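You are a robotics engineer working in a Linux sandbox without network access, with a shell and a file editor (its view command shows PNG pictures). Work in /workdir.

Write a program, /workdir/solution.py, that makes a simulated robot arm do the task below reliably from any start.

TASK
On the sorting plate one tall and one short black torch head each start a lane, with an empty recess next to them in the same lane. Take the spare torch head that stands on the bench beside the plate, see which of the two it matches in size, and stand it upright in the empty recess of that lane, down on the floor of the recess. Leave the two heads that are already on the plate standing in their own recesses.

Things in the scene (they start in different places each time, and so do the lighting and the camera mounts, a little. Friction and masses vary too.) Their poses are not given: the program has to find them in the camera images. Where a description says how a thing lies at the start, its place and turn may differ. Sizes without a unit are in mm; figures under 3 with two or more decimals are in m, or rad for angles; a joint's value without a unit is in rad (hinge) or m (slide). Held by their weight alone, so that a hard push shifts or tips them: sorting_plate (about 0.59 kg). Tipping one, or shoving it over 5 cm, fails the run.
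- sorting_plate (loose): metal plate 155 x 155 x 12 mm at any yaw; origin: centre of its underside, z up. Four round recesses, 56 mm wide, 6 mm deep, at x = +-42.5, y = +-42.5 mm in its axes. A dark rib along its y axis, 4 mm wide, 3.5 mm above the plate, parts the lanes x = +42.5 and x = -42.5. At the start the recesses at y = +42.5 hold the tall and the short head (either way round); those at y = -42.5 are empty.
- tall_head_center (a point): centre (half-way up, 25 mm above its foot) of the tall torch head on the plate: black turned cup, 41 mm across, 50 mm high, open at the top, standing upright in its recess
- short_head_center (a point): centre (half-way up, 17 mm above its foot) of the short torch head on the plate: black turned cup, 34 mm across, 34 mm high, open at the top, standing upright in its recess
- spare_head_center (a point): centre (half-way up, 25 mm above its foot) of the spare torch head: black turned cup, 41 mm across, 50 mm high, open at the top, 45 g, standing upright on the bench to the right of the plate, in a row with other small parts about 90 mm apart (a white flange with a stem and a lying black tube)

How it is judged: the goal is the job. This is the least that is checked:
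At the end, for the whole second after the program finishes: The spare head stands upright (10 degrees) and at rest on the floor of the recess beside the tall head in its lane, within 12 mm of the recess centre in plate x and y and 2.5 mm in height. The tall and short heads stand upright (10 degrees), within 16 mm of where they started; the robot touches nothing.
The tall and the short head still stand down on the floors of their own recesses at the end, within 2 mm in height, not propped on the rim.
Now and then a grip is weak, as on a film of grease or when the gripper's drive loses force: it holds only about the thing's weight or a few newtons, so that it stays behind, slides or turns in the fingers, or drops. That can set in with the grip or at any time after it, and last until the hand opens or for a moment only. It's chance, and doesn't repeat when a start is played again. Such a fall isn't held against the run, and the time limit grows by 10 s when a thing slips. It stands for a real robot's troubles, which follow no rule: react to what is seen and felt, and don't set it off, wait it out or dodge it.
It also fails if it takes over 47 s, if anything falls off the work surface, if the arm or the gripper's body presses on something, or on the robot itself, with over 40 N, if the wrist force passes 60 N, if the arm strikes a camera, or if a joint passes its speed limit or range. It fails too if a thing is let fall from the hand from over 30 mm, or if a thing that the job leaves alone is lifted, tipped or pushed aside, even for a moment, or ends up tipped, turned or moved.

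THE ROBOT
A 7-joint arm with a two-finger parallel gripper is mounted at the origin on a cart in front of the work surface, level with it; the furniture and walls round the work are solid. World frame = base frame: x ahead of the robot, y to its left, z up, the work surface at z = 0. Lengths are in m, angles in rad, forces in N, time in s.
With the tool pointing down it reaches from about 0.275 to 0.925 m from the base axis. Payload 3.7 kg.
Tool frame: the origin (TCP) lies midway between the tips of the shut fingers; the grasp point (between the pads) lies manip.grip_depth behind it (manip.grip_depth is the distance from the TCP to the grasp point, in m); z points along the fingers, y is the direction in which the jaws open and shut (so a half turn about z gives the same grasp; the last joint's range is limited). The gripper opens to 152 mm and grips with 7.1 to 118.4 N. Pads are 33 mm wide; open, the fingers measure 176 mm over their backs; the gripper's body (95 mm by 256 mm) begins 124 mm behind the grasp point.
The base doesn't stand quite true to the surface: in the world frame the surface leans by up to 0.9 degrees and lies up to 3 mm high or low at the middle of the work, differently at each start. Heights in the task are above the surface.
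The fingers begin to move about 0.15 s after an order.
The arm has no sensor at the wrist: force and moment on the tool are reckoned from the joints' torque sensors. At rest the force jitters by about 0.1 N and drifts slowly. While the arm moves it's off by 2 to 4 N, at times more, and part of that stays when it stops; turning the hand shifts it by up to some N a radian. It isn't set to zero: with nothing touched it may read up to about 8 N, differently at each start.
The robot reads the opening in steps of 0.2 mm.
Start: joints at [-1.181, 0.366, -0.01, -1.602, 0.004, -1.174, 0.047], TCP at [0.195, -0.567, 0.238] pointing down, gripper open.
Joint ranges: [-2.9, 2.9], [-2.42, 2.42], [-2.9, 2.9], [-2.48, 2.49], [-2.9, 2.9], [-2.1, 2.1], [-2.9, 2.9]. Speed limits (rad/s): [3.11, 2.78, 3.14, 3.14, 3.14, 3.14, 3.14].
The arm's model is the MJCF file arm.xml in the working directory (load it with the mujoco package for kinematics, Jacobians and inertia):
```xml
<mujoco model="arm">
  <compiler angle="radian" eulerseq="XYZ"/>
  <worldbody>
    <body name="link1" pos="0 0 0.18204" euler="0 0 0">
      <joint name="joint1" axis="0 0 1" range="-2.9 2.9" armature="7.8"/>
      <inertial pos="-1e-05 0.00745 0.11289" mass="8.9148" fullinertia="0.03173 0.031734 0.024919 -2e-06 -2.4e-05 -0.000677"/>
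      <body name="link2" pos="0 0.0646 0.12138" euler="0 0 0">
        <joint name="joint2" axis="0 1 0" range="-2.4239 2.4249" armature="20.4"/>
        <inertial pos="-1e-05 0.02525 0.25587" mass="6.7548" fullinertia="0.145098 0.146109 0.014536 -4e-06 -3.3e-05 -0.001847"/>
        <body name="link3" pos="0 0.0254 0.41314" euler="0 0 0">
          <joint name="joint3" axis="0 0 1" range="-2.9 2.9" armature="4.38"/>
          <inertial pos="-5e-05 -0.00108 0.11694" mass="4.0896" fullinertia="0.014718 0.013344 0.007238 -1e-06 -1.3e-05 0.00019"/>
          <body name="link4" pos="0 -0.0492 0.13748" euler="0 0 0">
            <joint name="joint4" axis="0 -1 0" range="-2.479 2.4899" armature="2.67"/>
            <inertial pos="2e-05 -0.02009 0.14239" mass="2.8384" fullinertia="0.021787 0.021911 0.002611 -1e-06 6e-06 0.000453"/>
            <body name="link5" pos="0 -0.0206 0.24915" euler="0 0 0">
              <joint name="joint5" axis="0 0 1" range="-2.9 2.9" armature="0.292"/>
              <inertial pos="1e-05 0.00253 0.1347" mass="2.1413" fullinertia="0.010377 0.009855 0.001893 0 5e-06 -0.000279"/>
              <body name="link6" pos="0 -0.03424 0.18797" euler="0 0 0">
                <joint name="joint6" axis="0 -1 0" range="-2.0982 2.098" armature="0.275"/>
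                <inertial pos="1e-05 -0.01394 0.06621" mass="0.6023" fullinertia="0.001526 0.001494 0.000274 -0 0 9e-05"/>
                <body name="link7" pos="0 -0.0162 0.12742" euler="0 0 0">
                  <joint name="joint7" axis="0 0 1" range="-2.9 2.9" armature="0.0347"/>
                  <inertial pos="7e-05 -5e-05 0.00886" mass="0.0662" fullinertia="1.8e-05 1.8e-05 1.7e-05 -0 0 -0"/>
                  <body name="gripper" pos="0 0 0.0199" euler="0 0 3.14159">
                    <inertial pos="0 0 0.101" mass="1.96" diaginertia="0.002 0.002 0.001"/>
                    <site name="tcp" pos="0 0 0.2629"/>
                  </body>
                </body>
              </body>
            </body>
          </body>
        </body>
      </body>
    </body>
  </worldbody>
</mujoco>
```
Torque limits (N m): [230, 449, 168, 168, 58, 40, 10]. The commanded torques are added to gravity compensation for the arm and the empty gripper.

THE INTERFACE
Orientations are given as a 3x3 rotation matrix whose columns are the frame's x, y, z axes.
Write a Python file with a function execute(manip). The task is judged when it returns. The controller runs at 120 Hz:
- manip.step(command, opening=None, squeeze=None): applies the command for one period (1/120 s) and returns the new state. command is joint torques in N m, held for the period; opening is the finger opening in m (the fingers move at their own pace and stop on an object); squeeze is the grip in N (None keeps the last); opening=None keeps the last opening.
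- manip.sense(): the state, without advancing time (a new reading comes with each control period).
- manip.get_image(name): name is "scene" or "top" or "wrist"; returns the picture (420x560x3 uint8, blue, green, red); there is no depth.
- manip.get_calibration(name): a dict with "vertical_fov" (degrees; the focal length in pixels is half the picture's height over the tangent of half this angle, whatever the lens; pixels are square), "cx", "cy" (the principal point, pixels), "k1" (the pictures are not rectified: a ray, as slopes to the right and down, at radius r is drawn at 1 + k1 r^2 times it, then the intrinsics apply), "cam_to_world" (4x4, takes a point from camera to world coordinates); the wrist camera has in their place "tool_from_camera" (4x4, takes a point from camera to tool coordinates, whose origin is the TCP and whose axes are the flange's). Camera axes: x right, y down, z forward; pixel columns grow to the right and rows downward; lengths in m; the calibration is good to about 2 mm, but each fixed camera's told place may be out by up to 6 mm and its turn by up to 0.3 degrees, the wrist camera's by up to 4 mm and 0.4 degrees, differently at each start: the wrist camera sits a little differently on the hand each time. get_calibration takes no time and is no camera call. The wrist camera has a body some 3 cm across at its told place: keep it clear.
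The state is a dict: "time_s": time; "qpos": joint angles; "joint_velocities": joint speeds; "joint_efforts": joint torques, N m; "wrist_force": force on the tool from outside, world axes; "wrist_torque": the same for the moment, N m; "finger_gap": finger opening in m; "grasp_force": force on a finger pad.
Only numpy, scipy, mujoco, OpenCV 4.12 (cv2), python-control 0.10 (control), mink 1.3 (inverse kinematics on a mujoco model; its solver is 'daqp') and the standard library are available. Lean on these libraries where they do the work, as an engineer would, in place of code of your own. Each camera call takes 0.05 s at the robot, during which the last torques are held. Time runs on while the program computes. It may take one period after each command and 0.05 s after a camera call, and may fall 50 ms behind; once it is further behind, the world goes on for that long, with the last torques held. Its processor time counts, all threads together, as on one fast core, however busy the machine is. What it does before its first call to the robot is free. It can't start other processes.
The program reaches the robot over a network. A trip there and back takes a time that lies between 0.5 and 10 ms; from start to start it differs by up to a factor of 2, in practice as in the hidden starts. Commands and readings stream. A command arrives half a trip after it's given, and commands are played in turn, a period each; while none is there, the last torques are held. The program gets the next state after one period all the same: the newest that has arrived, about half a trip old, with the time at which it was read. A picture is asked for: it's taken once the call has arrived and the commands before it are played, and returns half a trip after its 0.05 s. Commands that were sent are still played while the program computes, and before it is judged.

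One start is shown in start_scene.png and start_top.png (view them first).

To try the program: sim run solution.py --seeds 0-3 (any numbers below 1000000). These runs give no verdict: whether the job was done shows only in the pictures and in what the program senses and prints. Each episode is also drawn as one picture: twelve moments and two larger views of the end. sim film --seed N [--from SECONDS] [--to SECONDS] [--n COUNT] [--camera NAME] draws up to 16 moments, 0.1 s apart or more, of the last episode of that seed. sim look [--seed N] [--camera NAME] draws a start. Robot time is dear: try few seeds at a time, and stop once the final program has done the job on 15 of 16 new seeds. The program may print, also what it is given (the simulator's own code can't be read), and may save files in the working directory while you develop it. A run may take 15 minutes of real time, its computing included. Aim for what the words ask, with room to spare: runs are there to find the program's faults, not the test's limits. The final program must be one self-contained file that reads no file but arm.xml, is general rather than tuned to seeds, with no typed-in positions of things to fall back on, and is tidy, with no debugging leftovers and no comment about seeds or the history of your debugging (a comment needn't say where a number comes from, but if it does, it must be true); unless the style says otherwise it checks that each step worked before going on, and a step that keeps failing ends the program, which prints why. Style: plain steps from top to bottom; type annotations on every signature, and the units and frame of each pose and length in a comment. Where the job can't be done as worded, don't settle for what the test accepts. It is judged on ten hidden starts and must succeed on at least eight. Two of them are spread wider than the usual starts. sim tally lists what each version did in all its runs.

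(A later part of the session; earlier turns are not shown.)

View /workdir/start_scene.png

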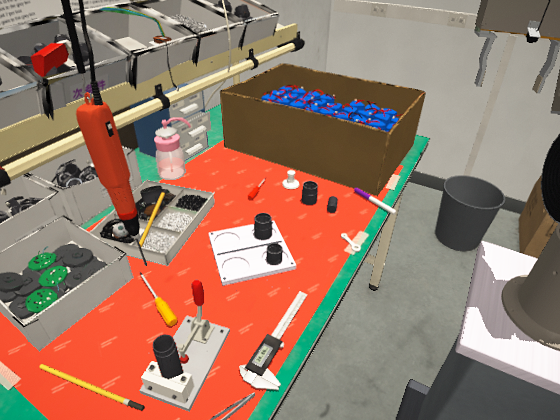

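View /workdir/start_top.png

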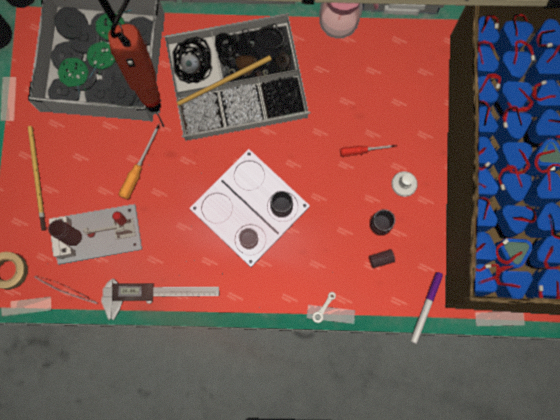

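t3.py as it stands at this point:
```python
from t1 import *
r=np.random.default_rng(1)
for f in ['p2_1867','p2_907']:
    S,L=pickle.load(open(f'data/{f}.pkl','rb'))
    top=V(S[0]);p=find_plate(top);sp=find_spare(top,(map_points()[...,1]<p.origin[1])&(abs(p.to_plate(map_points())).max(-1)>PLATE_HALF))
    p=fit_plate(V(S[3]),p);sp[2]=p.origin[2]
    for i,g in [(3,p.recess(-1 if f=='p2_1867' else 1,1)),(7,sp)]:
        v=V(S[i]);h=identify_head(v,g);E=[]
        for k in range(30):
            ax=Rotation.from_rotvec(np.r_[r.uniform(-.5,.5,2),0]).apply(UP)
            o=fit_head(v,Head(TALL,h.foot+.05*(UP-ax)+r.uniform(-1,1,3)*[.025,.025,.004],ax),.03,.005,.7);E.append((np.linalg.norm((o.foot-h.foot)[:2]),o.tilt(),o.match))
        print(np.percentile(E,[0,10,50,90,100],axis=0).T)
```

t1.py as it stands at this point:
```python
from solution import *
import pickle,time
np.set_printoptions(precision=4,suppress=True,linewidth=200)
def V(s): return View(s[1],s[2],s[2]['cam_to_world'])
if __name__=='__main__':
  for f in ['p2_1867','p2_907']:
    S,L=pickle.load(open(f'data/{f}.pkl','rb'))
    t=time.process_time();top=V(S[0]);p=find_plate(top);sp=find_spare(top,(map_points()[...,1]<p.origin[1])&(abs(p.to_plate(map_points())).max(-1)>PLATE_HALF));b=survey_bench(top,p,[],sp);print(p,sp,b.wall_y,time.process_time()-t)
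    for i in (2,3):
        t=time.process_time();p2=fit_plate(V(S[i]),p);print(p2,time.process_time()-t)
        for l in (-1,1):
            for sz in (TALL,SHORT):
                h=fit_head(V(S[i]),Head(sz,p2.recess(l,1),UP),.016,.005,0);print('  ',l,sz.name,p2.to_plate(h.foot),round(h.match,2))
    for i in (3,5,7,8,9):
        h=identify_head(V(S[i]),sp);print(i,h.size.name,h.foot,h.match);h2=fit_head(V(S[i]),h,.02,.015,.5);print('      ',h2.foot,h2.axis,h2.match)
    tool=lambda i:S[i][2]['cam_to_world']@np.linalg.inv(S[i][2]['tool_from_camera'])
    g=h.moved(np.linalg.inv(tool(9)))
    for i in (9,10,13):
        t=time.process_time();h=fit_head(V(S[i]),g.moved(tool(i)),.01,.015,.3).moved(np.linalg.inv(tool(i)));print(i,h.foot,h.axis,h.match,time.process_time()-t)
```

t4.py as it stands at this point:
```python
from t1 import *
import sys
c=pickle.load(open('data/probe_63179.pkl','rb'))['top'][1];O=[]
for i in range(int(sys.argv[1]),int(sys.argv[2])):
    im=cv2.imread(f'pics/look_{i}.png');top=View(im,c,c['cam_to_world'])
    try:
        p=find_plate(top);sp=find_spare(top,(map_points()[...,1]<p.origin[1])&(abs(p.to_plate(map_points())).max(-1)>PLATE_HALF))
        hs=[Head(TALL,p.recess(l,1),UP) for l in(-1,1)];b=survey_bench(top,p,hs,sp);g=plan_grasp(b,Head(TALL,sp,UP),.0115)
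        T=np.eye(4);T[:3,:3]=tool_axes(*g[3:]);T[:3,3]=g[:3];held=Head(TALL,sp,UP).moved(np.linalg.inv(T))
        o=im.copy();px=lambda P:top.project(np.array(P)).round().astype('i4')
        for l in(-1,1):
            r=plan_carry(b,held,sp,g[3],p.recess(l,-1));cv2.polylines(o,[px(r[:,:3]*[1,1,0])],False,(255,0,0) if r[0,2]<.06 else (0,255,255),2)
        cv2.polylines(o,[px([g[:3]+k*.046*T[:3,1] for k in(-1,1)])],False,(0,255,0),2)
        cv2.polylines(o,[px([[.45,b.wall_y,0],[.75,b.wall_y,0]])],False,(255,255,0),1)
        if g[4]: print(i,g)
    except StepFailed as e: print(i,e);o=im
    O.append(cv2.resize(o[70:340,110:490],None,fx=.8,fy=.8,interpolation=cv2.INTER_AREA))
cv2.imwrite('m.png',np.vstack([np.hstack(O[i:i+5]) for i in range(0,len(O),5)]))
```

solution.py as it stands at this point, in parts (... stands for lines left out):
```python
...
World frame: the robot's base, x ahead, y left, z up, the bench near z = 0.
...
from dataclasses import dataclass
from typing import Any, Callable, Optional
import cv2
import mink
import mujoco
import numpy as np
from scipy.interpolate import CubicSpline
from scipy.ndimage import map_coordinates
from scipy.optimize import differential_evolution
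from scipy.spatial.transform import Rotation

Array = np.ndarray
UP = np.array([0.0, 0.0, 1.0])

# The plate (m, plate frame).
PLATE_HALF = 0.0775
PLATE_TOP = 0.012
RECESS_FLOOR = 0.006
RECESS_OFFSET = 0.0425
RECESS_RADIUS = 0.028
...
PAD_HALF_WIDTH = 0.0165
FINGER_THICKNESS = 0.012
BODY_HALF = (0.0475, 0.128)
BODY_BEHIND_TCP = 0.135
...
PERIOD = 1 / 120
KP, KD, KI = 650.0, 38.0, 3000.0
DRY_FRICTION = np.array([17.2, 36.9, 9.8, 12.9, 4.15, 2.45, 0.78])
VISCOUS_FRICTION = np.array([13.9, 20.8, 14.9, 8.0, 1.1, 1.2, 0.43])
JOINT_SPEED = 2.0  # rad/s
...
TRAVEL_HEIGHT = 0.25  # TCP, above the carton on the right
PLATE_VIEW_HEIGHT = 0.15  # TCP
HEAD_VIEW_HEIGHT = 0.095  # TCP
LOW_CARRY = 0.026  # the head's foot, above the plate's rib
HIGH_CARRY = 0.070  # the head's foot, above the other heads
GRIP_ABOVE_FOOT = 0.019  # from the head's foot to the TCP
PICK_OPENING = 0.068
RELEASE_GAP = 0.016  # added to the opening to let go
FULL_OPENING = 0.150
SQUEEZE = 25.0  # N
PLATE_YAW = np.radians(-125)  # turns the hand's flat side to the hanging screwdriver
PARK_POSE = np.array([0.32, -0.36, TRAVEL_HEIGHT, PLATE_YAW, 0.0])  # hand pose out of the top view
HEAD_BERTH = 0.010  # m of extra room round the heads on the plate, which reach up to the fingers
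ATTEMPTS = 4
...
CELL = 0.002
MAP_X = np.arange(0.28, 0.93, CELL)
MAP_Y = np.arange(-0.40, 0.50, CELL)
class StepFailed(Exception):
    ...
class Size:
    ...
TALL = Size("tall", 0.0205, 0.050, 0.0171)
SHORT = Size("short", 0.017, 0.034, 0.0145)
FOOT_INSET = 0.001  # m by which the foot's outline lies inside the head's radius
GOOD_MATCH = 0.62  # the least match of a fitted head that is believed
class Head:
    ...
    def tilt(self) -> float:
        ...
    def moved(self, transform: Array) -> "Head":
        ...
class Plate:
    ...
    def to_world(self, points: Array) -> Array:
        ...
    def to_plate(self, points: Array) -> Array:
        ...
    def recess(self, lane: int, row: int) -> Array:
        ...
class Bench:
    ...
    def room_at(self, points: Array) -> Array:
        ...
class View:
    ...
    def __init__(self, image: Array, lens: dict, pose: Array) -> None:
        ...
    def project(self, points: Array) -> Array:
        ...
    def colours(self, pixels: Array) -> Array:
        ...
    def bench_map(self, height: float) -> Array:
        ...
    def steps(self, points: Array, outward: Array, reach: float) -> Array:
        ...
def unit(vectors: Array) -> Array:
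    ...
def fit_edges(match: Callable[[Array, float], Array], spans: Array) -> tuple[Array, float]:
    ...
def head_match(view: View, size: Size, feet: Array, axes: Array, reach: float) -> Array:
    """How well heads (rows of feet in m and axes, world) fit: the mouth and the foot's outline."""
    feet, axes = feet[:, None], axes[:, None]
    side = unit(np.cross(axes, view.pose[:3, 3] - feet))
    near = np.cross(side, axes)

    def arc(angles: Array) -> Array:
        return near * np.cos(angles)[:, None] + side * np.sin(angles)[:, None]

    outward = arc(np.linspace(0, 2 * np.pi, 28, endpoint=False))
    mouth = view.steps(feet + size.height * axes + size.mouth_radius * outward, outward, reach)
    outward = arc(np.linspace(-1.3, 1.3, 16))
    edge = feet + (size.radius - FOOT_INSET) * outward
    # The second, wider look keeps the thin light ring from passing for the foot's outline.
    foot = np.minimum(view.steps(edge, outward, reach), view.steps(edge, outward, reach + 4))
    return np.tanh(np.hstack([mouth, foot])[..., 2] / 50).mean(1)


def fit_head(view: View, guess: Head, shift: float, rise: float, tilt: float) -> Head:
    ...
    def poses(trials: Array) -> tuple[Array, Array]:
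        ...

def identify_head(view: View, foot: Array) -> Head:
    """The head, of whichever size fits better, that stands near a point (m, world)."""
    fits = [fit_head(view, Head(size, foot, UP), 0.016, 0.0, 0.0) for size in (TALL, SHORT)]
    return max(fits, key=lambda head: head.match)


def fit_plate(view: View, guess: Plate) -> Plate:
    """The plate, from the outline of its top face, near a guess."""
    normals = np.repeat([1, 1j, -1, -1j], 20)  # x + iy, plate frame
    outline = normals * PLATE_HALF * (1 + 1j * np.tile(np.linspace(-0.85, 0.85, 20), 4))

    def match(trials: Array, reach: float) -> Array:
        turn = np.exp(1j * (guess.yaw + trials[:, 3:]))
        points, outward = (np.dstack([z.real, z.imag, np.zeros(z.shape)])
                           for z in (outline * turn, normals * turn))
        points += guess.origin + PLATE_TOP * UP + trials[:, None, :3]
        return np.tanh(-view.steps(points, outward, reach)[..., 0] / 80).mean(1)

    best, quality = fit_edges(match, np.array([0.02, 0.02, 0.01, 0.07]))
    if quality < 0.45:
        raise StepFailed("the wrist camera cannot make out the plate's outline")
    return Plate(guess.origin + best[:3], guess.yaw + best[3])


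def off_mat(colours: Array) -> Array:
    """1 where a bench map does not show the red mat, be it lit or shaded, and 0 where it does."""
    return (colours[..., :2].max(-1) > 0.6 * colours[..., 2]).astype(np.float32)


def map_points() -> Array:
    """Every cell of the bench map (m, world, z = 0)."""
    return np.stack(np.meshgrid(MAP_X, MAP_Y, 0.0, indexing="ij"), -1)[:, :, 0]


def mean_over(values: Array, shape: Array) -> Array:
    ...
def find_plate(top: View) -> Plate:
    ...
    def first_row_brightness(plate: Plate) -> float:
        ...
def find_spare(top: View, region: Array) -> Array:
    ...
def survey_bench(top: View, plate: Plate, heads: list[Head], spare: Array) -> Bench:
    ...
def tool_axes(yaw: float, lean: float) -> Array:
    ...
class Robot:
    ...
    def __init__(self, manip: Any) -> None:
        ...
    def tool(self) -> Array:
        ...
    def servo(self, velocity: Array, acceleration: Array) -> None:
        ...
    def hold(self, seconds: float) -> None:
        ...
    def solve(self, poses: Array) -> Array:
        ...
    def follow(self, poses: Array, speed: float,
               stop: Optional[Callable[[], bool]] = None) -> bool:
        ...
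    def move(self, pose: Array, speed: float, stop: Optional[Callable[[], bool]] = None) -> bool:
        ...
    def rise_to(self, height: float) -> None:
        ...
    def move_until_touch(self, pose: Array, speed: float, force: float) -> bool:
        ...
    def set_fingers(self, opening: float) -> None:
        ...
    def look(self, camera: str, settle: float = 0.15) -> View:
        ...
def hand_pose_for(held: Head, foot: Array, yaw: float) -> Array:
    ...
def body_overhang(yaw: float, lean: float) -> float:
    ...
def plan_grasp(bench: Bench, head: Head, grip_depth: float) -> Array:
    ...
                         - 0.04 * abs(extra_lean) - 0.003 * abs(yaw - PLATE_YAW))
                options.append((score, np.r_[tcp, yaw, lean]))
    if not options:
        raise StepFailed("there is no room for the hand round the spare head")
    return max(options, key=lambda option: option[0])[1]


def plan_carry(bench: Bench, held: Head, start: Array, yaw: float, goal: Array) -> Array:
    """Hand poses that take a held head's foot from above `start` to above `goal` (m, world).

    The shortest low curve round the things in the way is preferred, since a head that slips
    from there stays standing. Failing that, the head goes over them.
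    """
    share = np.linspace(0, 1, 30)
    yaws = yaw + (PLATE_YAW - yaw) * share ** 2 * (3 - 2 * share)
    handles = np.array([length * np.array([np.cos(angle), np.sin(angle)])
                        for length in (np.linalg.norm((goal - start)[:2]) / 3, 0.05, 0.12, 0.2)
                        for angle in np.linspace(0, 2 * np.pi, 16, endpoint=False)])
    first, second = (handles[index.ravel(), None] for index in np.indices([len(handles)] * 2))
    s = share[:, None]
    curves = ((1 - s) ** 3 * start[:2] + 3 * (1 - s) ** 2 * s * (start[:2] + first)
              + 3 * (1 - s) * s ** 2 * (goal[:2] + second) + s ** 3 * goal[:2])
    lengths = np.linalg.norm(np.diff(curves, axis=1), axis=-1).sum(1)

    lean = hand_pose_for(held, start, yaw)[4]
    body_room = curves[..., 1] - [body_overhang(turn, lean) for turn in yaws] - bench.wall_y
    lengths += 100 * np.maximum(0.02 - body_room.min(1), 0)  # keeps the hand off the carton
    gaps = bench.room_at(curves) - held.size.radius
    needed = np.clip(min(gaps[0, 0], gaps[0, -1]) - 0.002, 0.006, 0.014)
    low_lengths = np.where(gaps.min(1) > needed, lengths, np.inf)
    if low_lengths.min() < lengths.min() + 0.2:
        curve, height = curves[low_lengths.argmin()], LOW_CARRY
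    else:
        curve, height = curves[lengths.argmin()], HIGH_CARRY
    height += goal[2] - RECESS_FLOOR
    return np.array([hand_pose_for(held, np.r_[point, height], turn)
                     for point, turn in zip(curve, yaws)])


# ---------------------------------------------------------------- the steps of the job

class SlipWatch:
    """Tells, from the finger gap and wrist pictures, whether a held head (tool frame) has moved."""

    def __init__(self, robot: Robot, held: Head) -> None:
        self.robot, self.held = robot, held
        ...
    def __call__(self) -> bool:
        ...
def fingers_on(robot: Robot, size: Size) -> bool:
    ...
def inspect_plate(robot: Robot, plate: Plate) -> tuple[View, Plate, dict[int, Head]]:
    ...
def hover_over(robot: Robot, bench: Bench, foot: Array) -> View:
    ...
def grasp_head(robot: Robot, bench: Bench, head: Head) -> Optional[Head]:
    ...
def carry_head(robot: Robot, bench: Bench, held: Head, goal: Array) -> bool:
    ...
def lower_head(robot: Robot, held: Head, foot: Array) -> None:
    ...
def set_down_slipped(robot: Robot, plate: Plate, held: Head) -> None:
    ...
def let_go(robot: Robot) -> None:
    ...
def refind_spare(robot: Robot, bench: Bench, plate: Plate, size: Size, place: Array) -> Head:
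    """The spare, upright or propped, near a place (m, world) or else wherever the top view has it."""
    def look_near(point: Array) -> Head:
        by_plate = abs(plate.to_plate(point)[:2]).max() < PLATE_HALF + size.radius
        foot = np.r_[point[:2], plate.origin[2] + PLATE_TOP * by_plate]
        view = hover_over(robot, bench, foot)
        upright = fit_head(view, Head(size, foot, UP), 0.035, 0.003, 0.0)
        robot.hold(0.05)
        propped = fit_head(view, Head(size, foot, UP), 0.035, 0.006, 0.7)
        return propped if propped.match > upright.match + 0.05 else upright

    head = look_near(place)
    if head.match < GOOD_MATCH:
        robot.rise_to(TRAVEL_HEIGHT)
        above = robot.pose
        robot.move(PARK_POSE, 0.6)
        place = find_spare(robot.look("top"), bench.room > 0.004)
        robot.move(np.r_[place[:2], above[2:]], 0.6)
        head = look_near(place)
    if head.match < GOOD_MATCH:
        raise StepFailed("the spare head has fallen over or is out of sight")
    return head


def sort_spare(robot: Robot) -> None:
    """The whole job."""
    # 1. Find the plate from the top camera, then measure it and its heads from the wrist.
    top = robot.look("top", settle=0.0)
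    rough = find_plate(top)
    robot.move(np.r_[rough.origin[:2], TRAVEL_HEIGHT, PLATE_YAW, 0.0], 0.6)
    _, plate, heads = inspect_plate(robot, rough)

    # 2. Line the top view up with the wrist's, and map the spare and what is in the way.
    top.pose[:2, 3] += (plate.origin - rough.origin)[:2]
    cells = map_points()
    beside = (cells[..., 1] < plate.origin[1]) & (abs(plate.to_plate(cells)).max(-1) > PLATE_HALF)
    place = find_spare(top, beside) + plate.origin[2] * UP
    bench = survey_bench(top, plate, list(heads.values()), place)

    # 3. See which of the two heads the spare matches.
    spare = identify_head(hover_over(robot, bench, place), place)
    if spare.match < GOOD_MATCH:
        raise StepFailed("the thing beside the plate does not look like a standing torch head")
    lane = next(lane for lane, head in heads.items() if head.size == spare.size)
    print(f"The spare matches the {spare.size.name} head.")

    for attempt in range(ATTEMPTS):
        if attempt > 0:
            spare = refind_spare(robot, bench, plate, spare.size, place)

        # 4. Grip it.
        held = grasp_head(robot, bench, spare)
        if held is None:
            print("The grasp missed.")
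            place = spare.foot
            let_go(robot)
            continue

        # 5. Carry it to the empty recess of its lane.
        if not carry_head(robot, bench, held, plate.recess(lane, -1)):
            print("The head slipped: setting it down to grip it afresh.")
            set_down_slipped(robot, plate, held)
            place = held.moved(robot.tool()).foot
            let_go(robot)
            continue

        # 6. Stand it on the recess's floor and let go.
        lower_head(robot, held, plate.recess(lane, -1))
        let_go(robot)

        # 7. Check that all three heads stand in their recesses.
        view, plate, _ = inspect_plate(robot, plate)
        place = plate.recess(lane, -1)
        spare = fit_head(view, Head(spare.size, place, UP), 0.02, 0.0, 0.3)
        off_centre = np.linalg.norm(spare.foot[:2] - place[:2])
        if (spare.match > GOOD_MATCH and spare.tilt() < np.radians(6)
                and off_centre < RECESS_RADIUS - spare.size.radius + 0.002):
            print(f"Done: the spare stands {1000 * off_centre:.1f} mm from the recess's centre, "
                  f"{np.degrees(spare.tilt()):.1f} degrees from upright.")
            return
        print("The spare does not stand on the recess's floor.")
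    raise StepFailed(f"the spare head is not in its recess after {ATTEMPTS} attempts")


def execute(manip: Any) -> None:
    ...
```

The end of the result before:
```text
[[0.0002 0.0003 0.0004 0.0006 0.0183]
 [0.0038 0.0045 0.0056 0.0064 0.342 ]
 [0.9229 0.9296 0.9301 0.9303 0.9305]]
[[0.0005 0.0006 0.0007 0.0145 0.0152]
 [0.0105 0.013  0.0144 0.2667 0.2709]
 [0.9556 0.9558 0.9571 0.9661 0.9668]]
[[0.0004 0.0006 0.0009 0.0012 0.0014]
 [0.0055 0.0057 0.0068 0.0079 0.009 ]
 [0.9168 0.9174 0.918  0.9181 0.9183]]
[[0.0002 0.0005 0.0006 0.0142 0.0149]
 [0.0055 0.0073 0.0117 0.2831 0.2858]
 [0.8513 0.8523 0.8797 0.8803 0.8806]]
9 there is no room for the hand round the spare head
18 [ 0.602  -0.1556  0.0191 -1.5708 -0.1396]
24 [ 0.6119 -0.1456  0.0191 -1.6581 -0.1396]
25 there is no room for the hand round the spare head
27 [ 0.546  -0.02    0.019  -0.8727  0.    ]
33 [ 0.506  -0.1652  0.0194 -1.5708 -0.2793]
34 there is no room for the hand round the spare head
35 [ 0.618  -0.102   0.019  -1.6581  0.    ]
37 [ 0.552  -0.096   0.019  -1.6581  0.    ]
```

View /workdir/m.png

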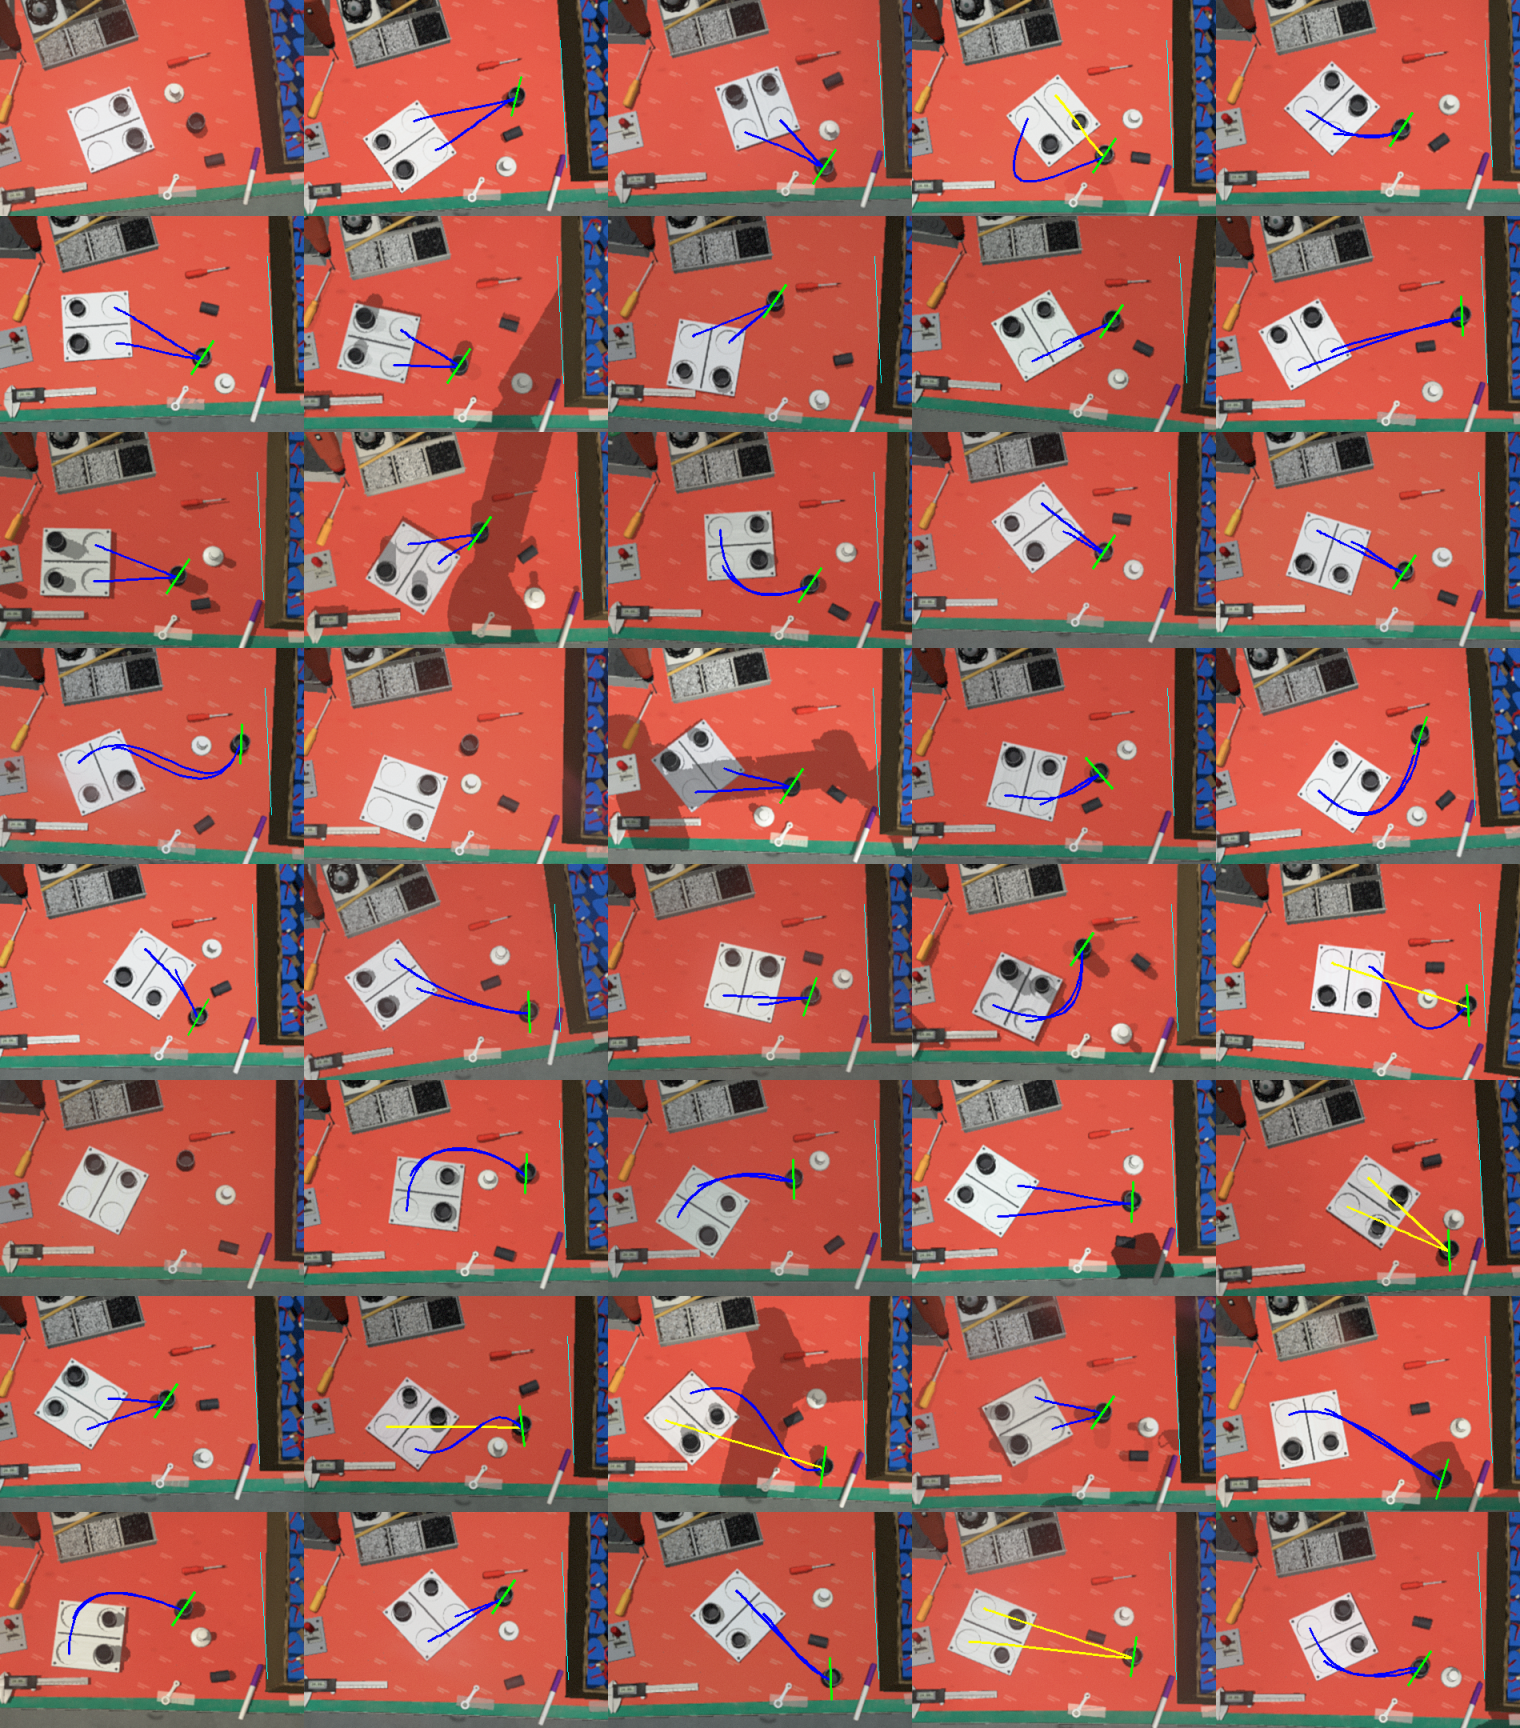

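```bash
cd /workdir; cat > t5.py <<'E'
import cv2,numpy as np
import matplotlib; matplotlib.use('Agg'); import matplotlib.pyplot as P
fig,A=P.subplots(6,3,figsize=(17,20))
for a,i in zip(A,(9,25,34,37,20,47)):
    im=cv2.imread(f'pics/look_{i}.png')[70:340,110:490].astype('f4');a[0].imshow(im[...,::-1]/255)
    r=im[...,:2].max(-1)/(im[...,2]+1);d=im[...,2]-im[...,:2].max(-1)
    P.colorbar(a[1].imshow(r,vmin=.2,vmax=1,cmap='nipy_spectral'));P.colorbar(a[2].imshow(d/np.median(d),vmin=0,vmax=1.2,cmap='nipy_spectral'))
P.tight_layout();P.savefig('m.png',dpi=90)
E
python3 t5.py
```

View /workdir/m.png

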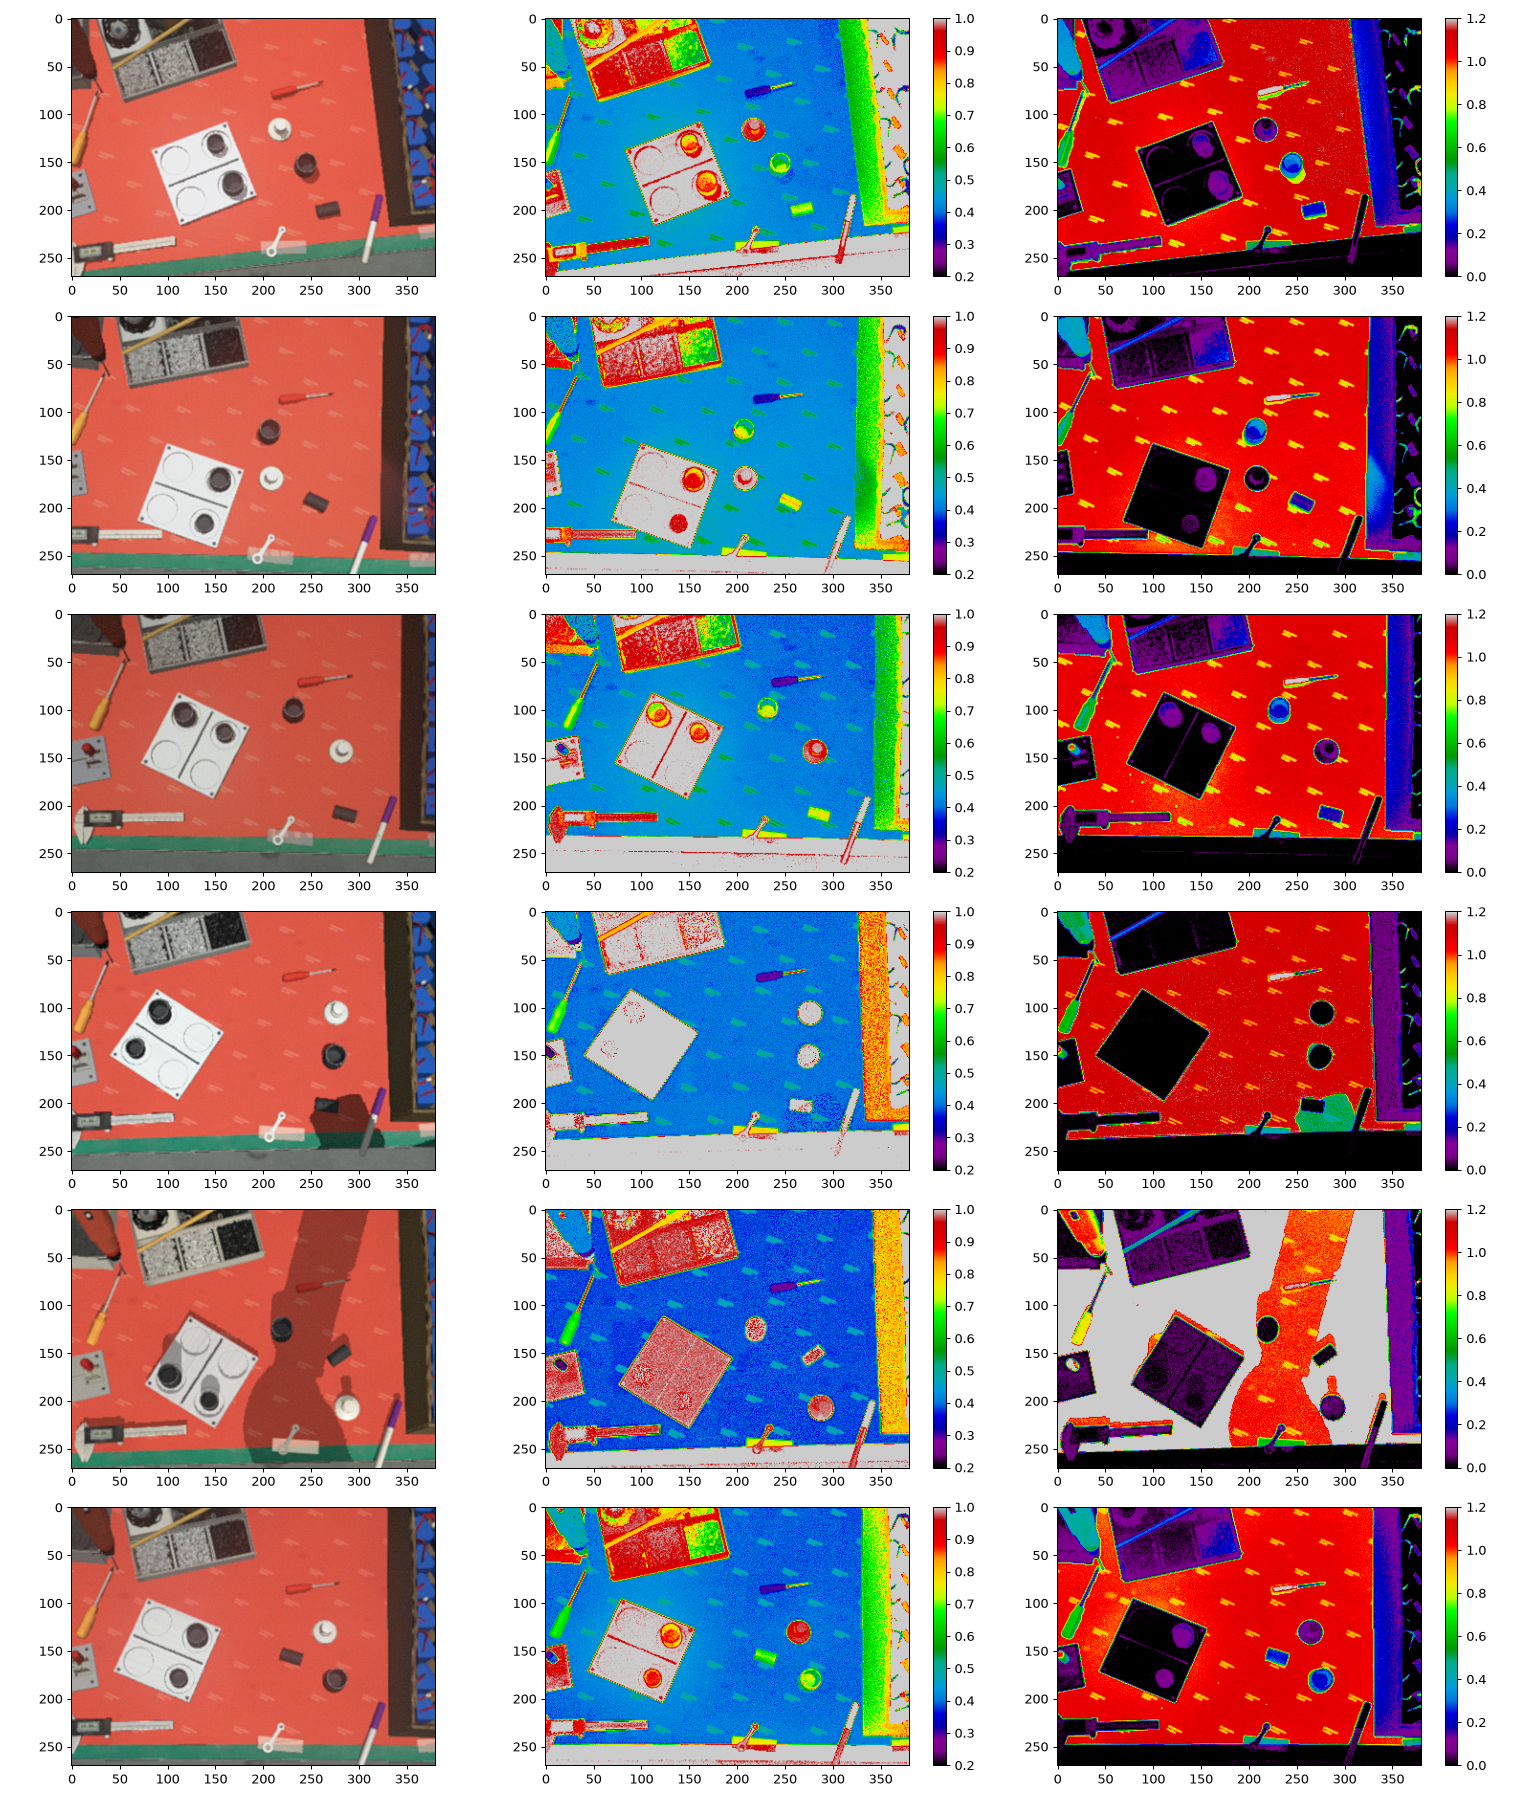

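```bash
cd /workdir; python3 - <<'E'
s=open('solution.py').read()
def between(a,b,new):
    global s
    i=s.index(a);j=s.index(b,i);s=s[:i]+new+s[j:]
def rep(a,b):
    global s
    assert a in s,a
    s=s.replace(a,b)
between('    return (colours[..., :2].max(-1) > 0.6','def map_points','''    colours = cv2.blur(colours, (2, 2)) + 1
    red, other = colours[..., 2], colours[..., :2].max(-1)
    greyness, redness = other / red, red - other
    grey = greyness > 0.62
    # Glare tints black things with the mat's colour, but leaves them much duller.
    dull = ((greyness > np.median(greyness[~grey]) + 0.05)
            & (redness < 0.55 * np.median(redness[~grey])))
    return (grey | dull).astype(np.float32)


'''.replace("cv2.blur(colours, (2, 2))","cv2.GaussianBlur(colours, (3, 3), 0)"))
rep('''    return np.tanh(np.hstack([mouth, foot])''','''    outward = -arc(np.linspace(-1.0, 1.0, 8))
    behind = view.steps(feet + size.height * axes + size.mouth_radius * outward, outward, reach + 6)
    return np.tanh(np.hstack([mouth, foot, behind])''')
rep("the mouth and the foot's outline.","their mouths and outlines.")
between('def plan_carry','# ---------------------------------------------------------------- the steps','''def cheapest_path(cost: Array, start: Array, goal: Array) -> Array:
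    """30 points (m, world x and y) along the smoothed cheapest way over a bench map of costs."""
    cost, points = cost[::2, ::2], map_points()[::2, ::2, :2].reshape(-1, 2)
    nodes = np.arange(cost.size).reshape(cost.shape)
    inner, width = nodes[:-1, 1:-1].ravel(), cost.shape[1]
    tails = np.tile(inner, 4)
    tips = np.concatenate([inner + step for step in (1, width - 1, width, width + 1)])
    weights = (np.linalg.norm(points[tips] - points[tails], axis=1)
               * (cost.flat[tails] + cost.flat[tips]))
    first, last = (np.linalg.norm(points - end[:2], axis=1).argmin() for end in (start, goal))
    _, towards_goal = dijkstra(csr_matrix((weights, (tails, tips)), shape=(cost.size,) * 2),
                               directed=False, indices=last, return_predecessors=True)
    chain = [first]
    while chain[-1] != last:
        chain.append(towards_goal[chain[-1]])
    path = np.vstack([start[:2], points[chain[1:-1]], goal[:2]])
    for _ in range(24):
        path[1:-1] = (path[:-2] + 2 * path[1:-1] + path[2:]) / 4
    along = np.r_[0, np.linalg.norm(np.diff(path, axis=0), axis=1).cumsum()]
    return CubicSpline(along, path)(np.linspace(0, along[-1], 30))


def plan_carry(bench: Bench, held: Head, start: Array, yaw: float, goal: Array) -> Array:
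    """Hand poses that take a held head's foot from above `start` to above `goal` (m, world).

    It goes low and round the things in the way, so that it stays standing if it slips.
    Only where there is no room does it go over them.
    """
    lean = hand_pose_for(held, start, yaw)[4]
    crowding = np.clip(1 - (bench.room - held.size.radius) / 0.028, 0, 2) ** 2
    by_carton = MAP_Y < bench.wall_y + body_overhang(yaw, lean) + 0.02
    path = cheapest_path(1 + 8 * crowding + 100 * by_carton, start, goal)

    gaps = bench.room_at(path) - held.size.radius
    needed = np.clip(min(gaps[0], gaps[-1]) - 0.002, 0.0, 0.009)
    height = goal[2] - RECESS_FLOOR + (LOW_CARRY if gaps.min() > needed else HIGH_CARRY)

    # The hand turns only once it has left the carton behind.
    widest = max(body_overhang(turn, lean) for turn in np.linspace(yaw, PLATE_YAW, 10))
    turning = np.cumsum(np.r_[0, 1e-6 + (path[1:, 1] - widest > bench.wall_y + 0.01)])
    share = turning / turning[-1]
    yaws = yaw + (PLATE_YAW - yaw) * share ** 2 * (3 - 2 * share)
    return np.array([hand_pose_for(held, np.r_[point, height], turn)
                     for point, turn in zip(path, yaws)])


''')
rep("from scipy.spatial","from scipy.sparse import csr_matrix\nfrom scipy.sparse.csgraph import dijkstra\nfrom scipy.spatial")
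rep('def fit_plate(','''def fit_loose_head(view: View, size: Size, foot: Array) -> Head:
    """A head near a point (m, world): upright, unless a tilted one fits clearly better."""
    upright = fit_head(view, Head(size, foot, UP), 0.035, 0.003, 0.0)
    tilted = fit_head(view, Head(size, foot, UP), 0.035, 0.006, 0.7)
    return tilted if tilted.match > upright.match + 0.07 else upright


def fit_plate(''')
between("        view = hover_over(robot, bench, foot)","\n    head = look_near(place)","        return fit_loose_head(hover_over(robot, bench, foot), size, foot)\n")
rep("fit_head(view, Head(spare.size, place, UP), 0.02, 0.0, 0.3)","fit_loose_head(view, spare.size, place)")
between('            print(f"Done:','            return\n','''            print(f"Done: the spare stands {1000 * off_centre:.1f} mm from the recess's centre.")\n''')
open('solution.py','w').write(s)
E
python3 t3.py; python3 t4.py 9 49
```

View /workdir/m.png

```text
[[0.0002 0.0003 0.0003 0.0005 0.0009]
 [0.0038 0.0045 0.0052 0.0059 0.008 ]
 [0.9389 0.9399 0.9402 0.9405 0.9405]]
[[0.0004 0.0005 0.0005 0.0006 0.0007]
 [0.011  0.0128 0.0139 0.0147 0.0152]
 [0.9624 0.9625 0.9636 0.9637 0.9638]]
[[0.0003 0.0006 0.0008 0.0011 0.0012]
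 [0.0045 0.0052 0.0063 0.0072 0.0076]
 [0.9249 0.9265 0.927  0.9272 0.9274]]
[[0.0003 0.0005 0.0006 0.0007 0.0008]
 [0.0051 0.0067 0.0091 0.0135 0.0141]
 [0.8969 0.8974 0.8979 0.8984 0.8985]]
18 [ 0.6    -0.1556  0.0191 -1.5708 -0.1396]
27 [ 0.544  -0.02    0.019  -0.8727  0.    ]
33 [ 0.506  -0.1652  0.0194 -1.5708 -0.2793]
35 [ 0.618  -0.102   0.019  -1.6581  0.    ]
37 [ 0.552  -0.096   0.019  -1.6581  0.    ]
38 [ 0.442  -0.12    0.019  -1.6581  0.    ]
```

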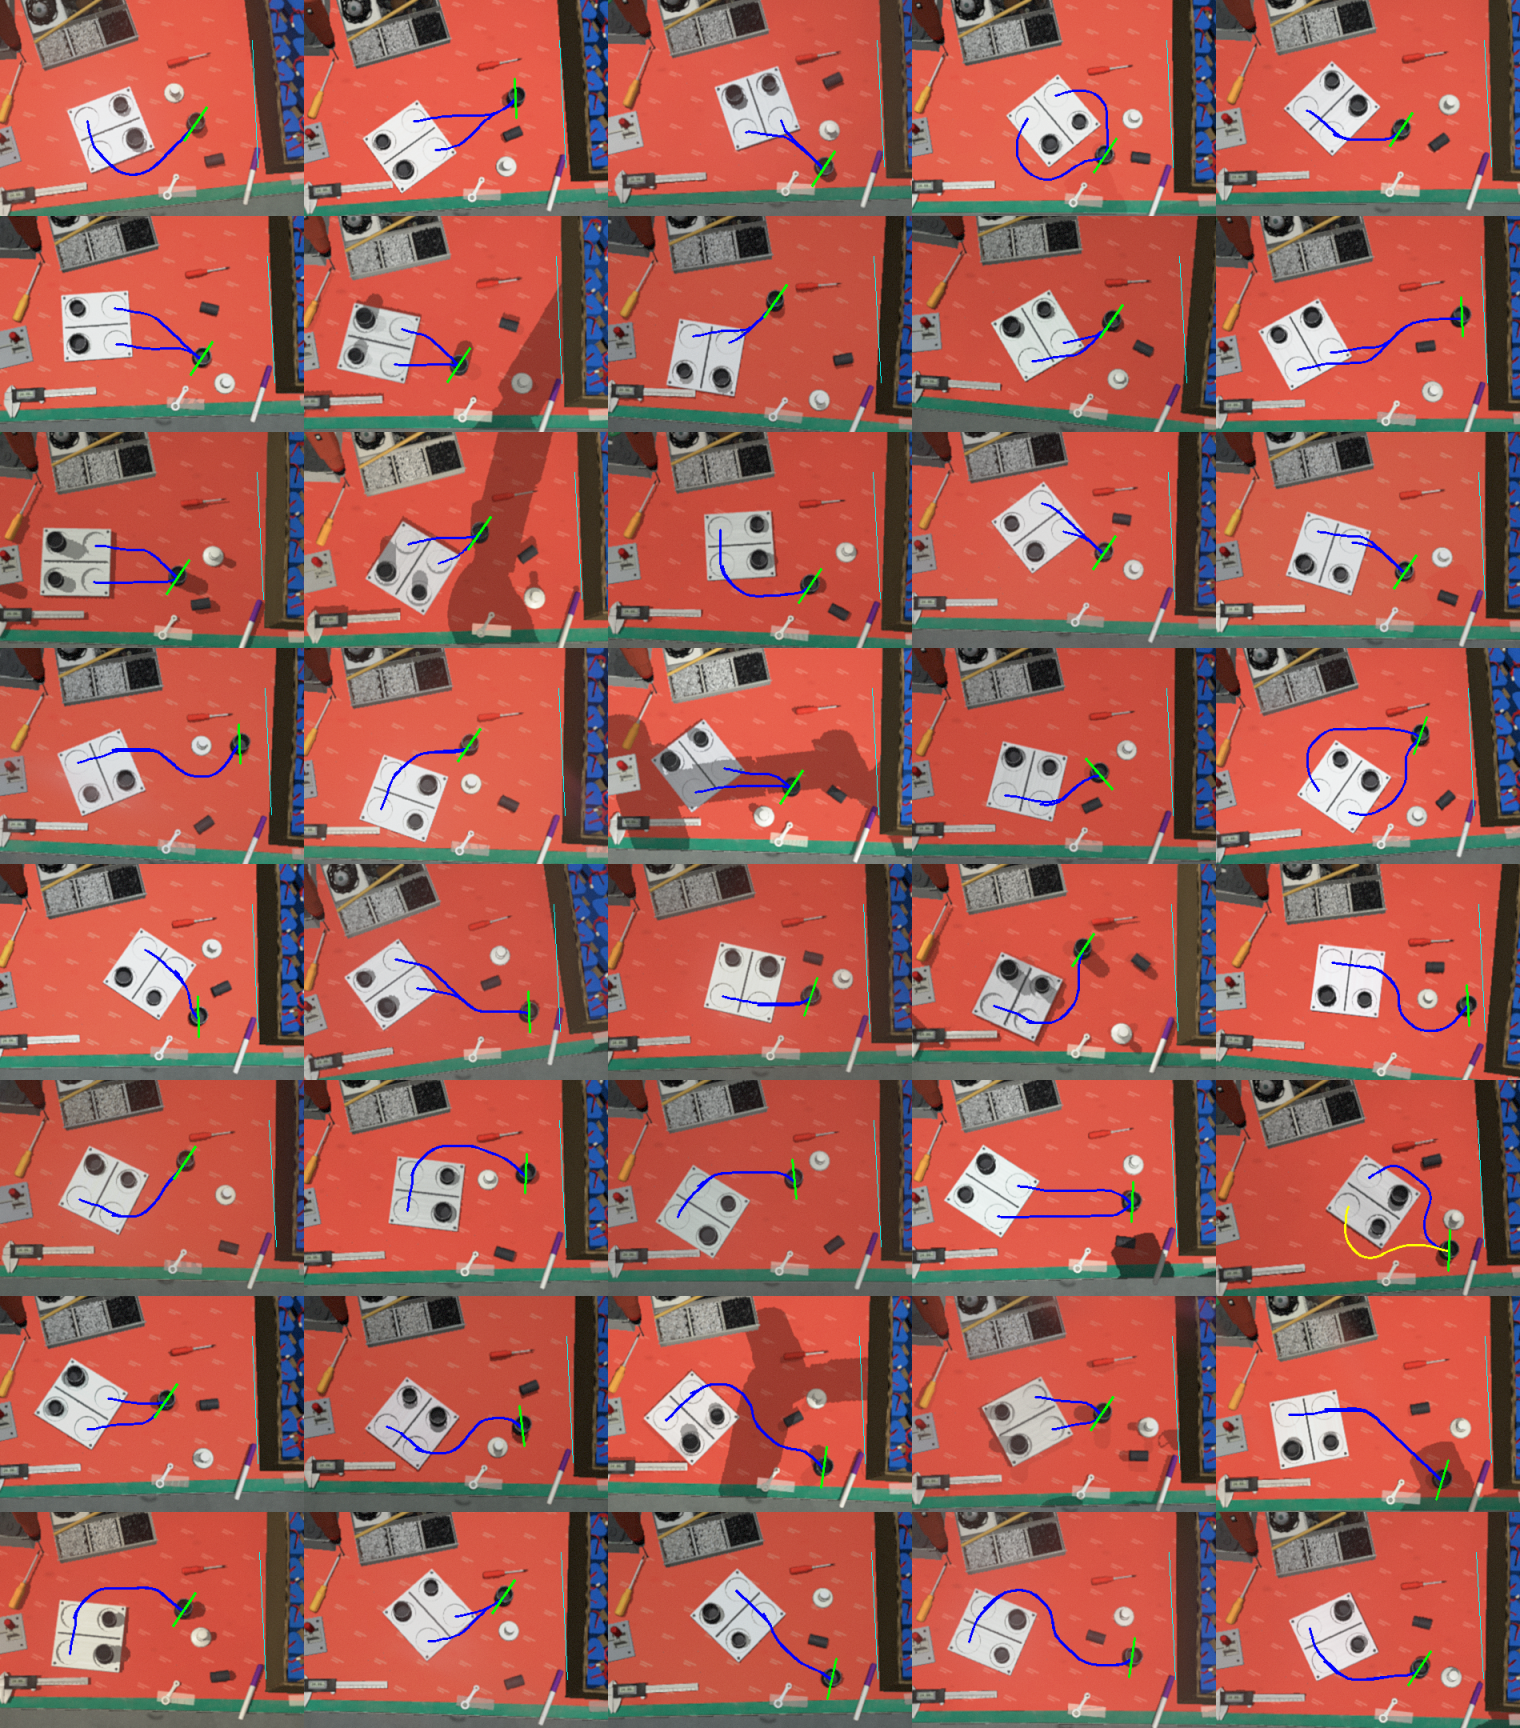

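```bash
cd /workdir; python3 - <<'E'
s=open('solution.py').read()
i=s.index("    # Glare tints");j=s.index("def map_points")
s=s[:i]+'''    tint = greyness - np.median(greyness[~grey])
    # Glare gives black things nearly the mat's colour, but leaves them much duller.
    dull = (tint > 0.05) & (redness < 0.55 * np.median(redness[~grey]))
    vivid = tint < -0.07
    return (grey | dull | vivid).astype(np.float32)


'''+s[j:]
open('solution.py','w').write(s)
E
for s in $(seq 140 199); do sim look --seed $s --camera top; done | tail -1
cat > t6.py <<'E'
from t1 import *
ref,c=pickle.load(open('data/probe_63179.pkl','rb'))['top'];sift=cv2.SIFT_create();k0,d0=sift.detectAndCompute(ref,None);R=[]
for i in range(9,109):
    im=cv2.imread(f'pics/look_{i}.png');k,d=sift.detectAndCompute(im,None);M=[a for a,b in cv2.BFMatcher().knnMatch(d,d0,k=2) if a.distance<.75*b.distance]
    H,_=cv2.findHomography(np.float32([k[m.queryIdx].pt for m in M]),np.float32([k0[m.trainIdx].pt for m in M]),cv2.RANSAC,2)
    top=View(cv2.warpPerspective(im,H,(560,420),borderMode=cv2.BORDER_REPLICATE),c,c['cam_to_world'])
    p=find_plate(top);sp=find_spare(top,(map_points()[...,1]<p.origin[1])&(abs(p.to_plate(map_points())).max(-1)>PLATE_HALF))
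    hs=[Head(TALL,p.recess(l,1),UP) for l in(-1,1)];b=survey_bench(top,p,hs,sp);g=plan_grasp(b,Head(TALL,sp,UP),.0115)
    T=np.eye(4);T[:3,:3]=tool_axes(*g[3:]);T[:3,3]=g[:3];held=Head(TALL,sp,UP).moved(np.linalg.inv(T));cl=[];hi=0
    for l in(-1,1):
        r=plan_carry(b,held,sp,g[3],p.recess(l,-1));hi+=r[0,2]>.06
        dd=[np.linalg.norm(np.maximum(abs((np.r_[.76,.313,.2]-q[:3])@tool_axes(*q[3:]))[:2]-BODY_HALF,0))-.028 for q in r];cl+=[min(dd),dd[-1]]
    R.append([i+91,*p.origin[:2],*sp[:2],b.wall_y,g[4],hi,*cl])
R=np.array(R);print(R.min(0),R.max(0),sep='\n');print(R[R[:,8:].min(1)<.035]);print(R[(R[:,6]<-.01)|(R[:,7]>0)])
E
python3 t6.py
```

```text
picture: /workdir/pics/look_108.png
[100.       0.512    0.022    0.44    -0.16    -0.212   -0.2793   0.       0.0606   0.0606   0.0586   0.0609]
[199.       0.634    0.222    0.662    0.03    -0.206    0.       2.       0.3066   0.3066   0.3053   0.3053]
[]
[[109.       0.57     0.2      0.63    -0.152   -0.208   -0.1396   0.       0.1257   0.1257   0.16     0.16  ]
 [124.       0.596    0.114    0.562   -0.16    -0.208   -0.2793   0.       0.1451   0.1451   0.0758   0.0758]
 [129.       0.578    0.036    0.456   -0.122   -0.206    0.       2.       0.2164   0.2164   0.2104   0.2104]
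 [142.       0.574    0.022    0.642   -0.146   -0.21    -0.1396   0.       0.1733   0.1923   0.1664   0.2211]
 [155.       0.568    0.2      0.596   -0.15    -0.208   -0.1396   0.       0.1502   0.1502   0.0662   0.0662]
 [156.       0.582    0.078    0.46    -0.116   -0.206    0.       1.       0.1265   0.1616   0.2367   0.2367]
 [169.       0.552    0.148    0.608   -0.154   -0.208   -0.1396   0.       0.1817   0.1817   0.1026   0.1026]
 [174.       0.592    0.134    0.504   -0.144   -0.206   -0.1396   0.       0.1887   0.1887   0.1857   0.1857]
 [176.       0.588    0.058    0.562   -0.154   -0.208   -0.1396   0.       0.1775   0.1775   0.1586   0.1586]
 [182.       0.596    0.172    0.584   -0.146   -0.21    -0.1396   0.       0.1203   0.1203   0.171    0.171 ]]
```

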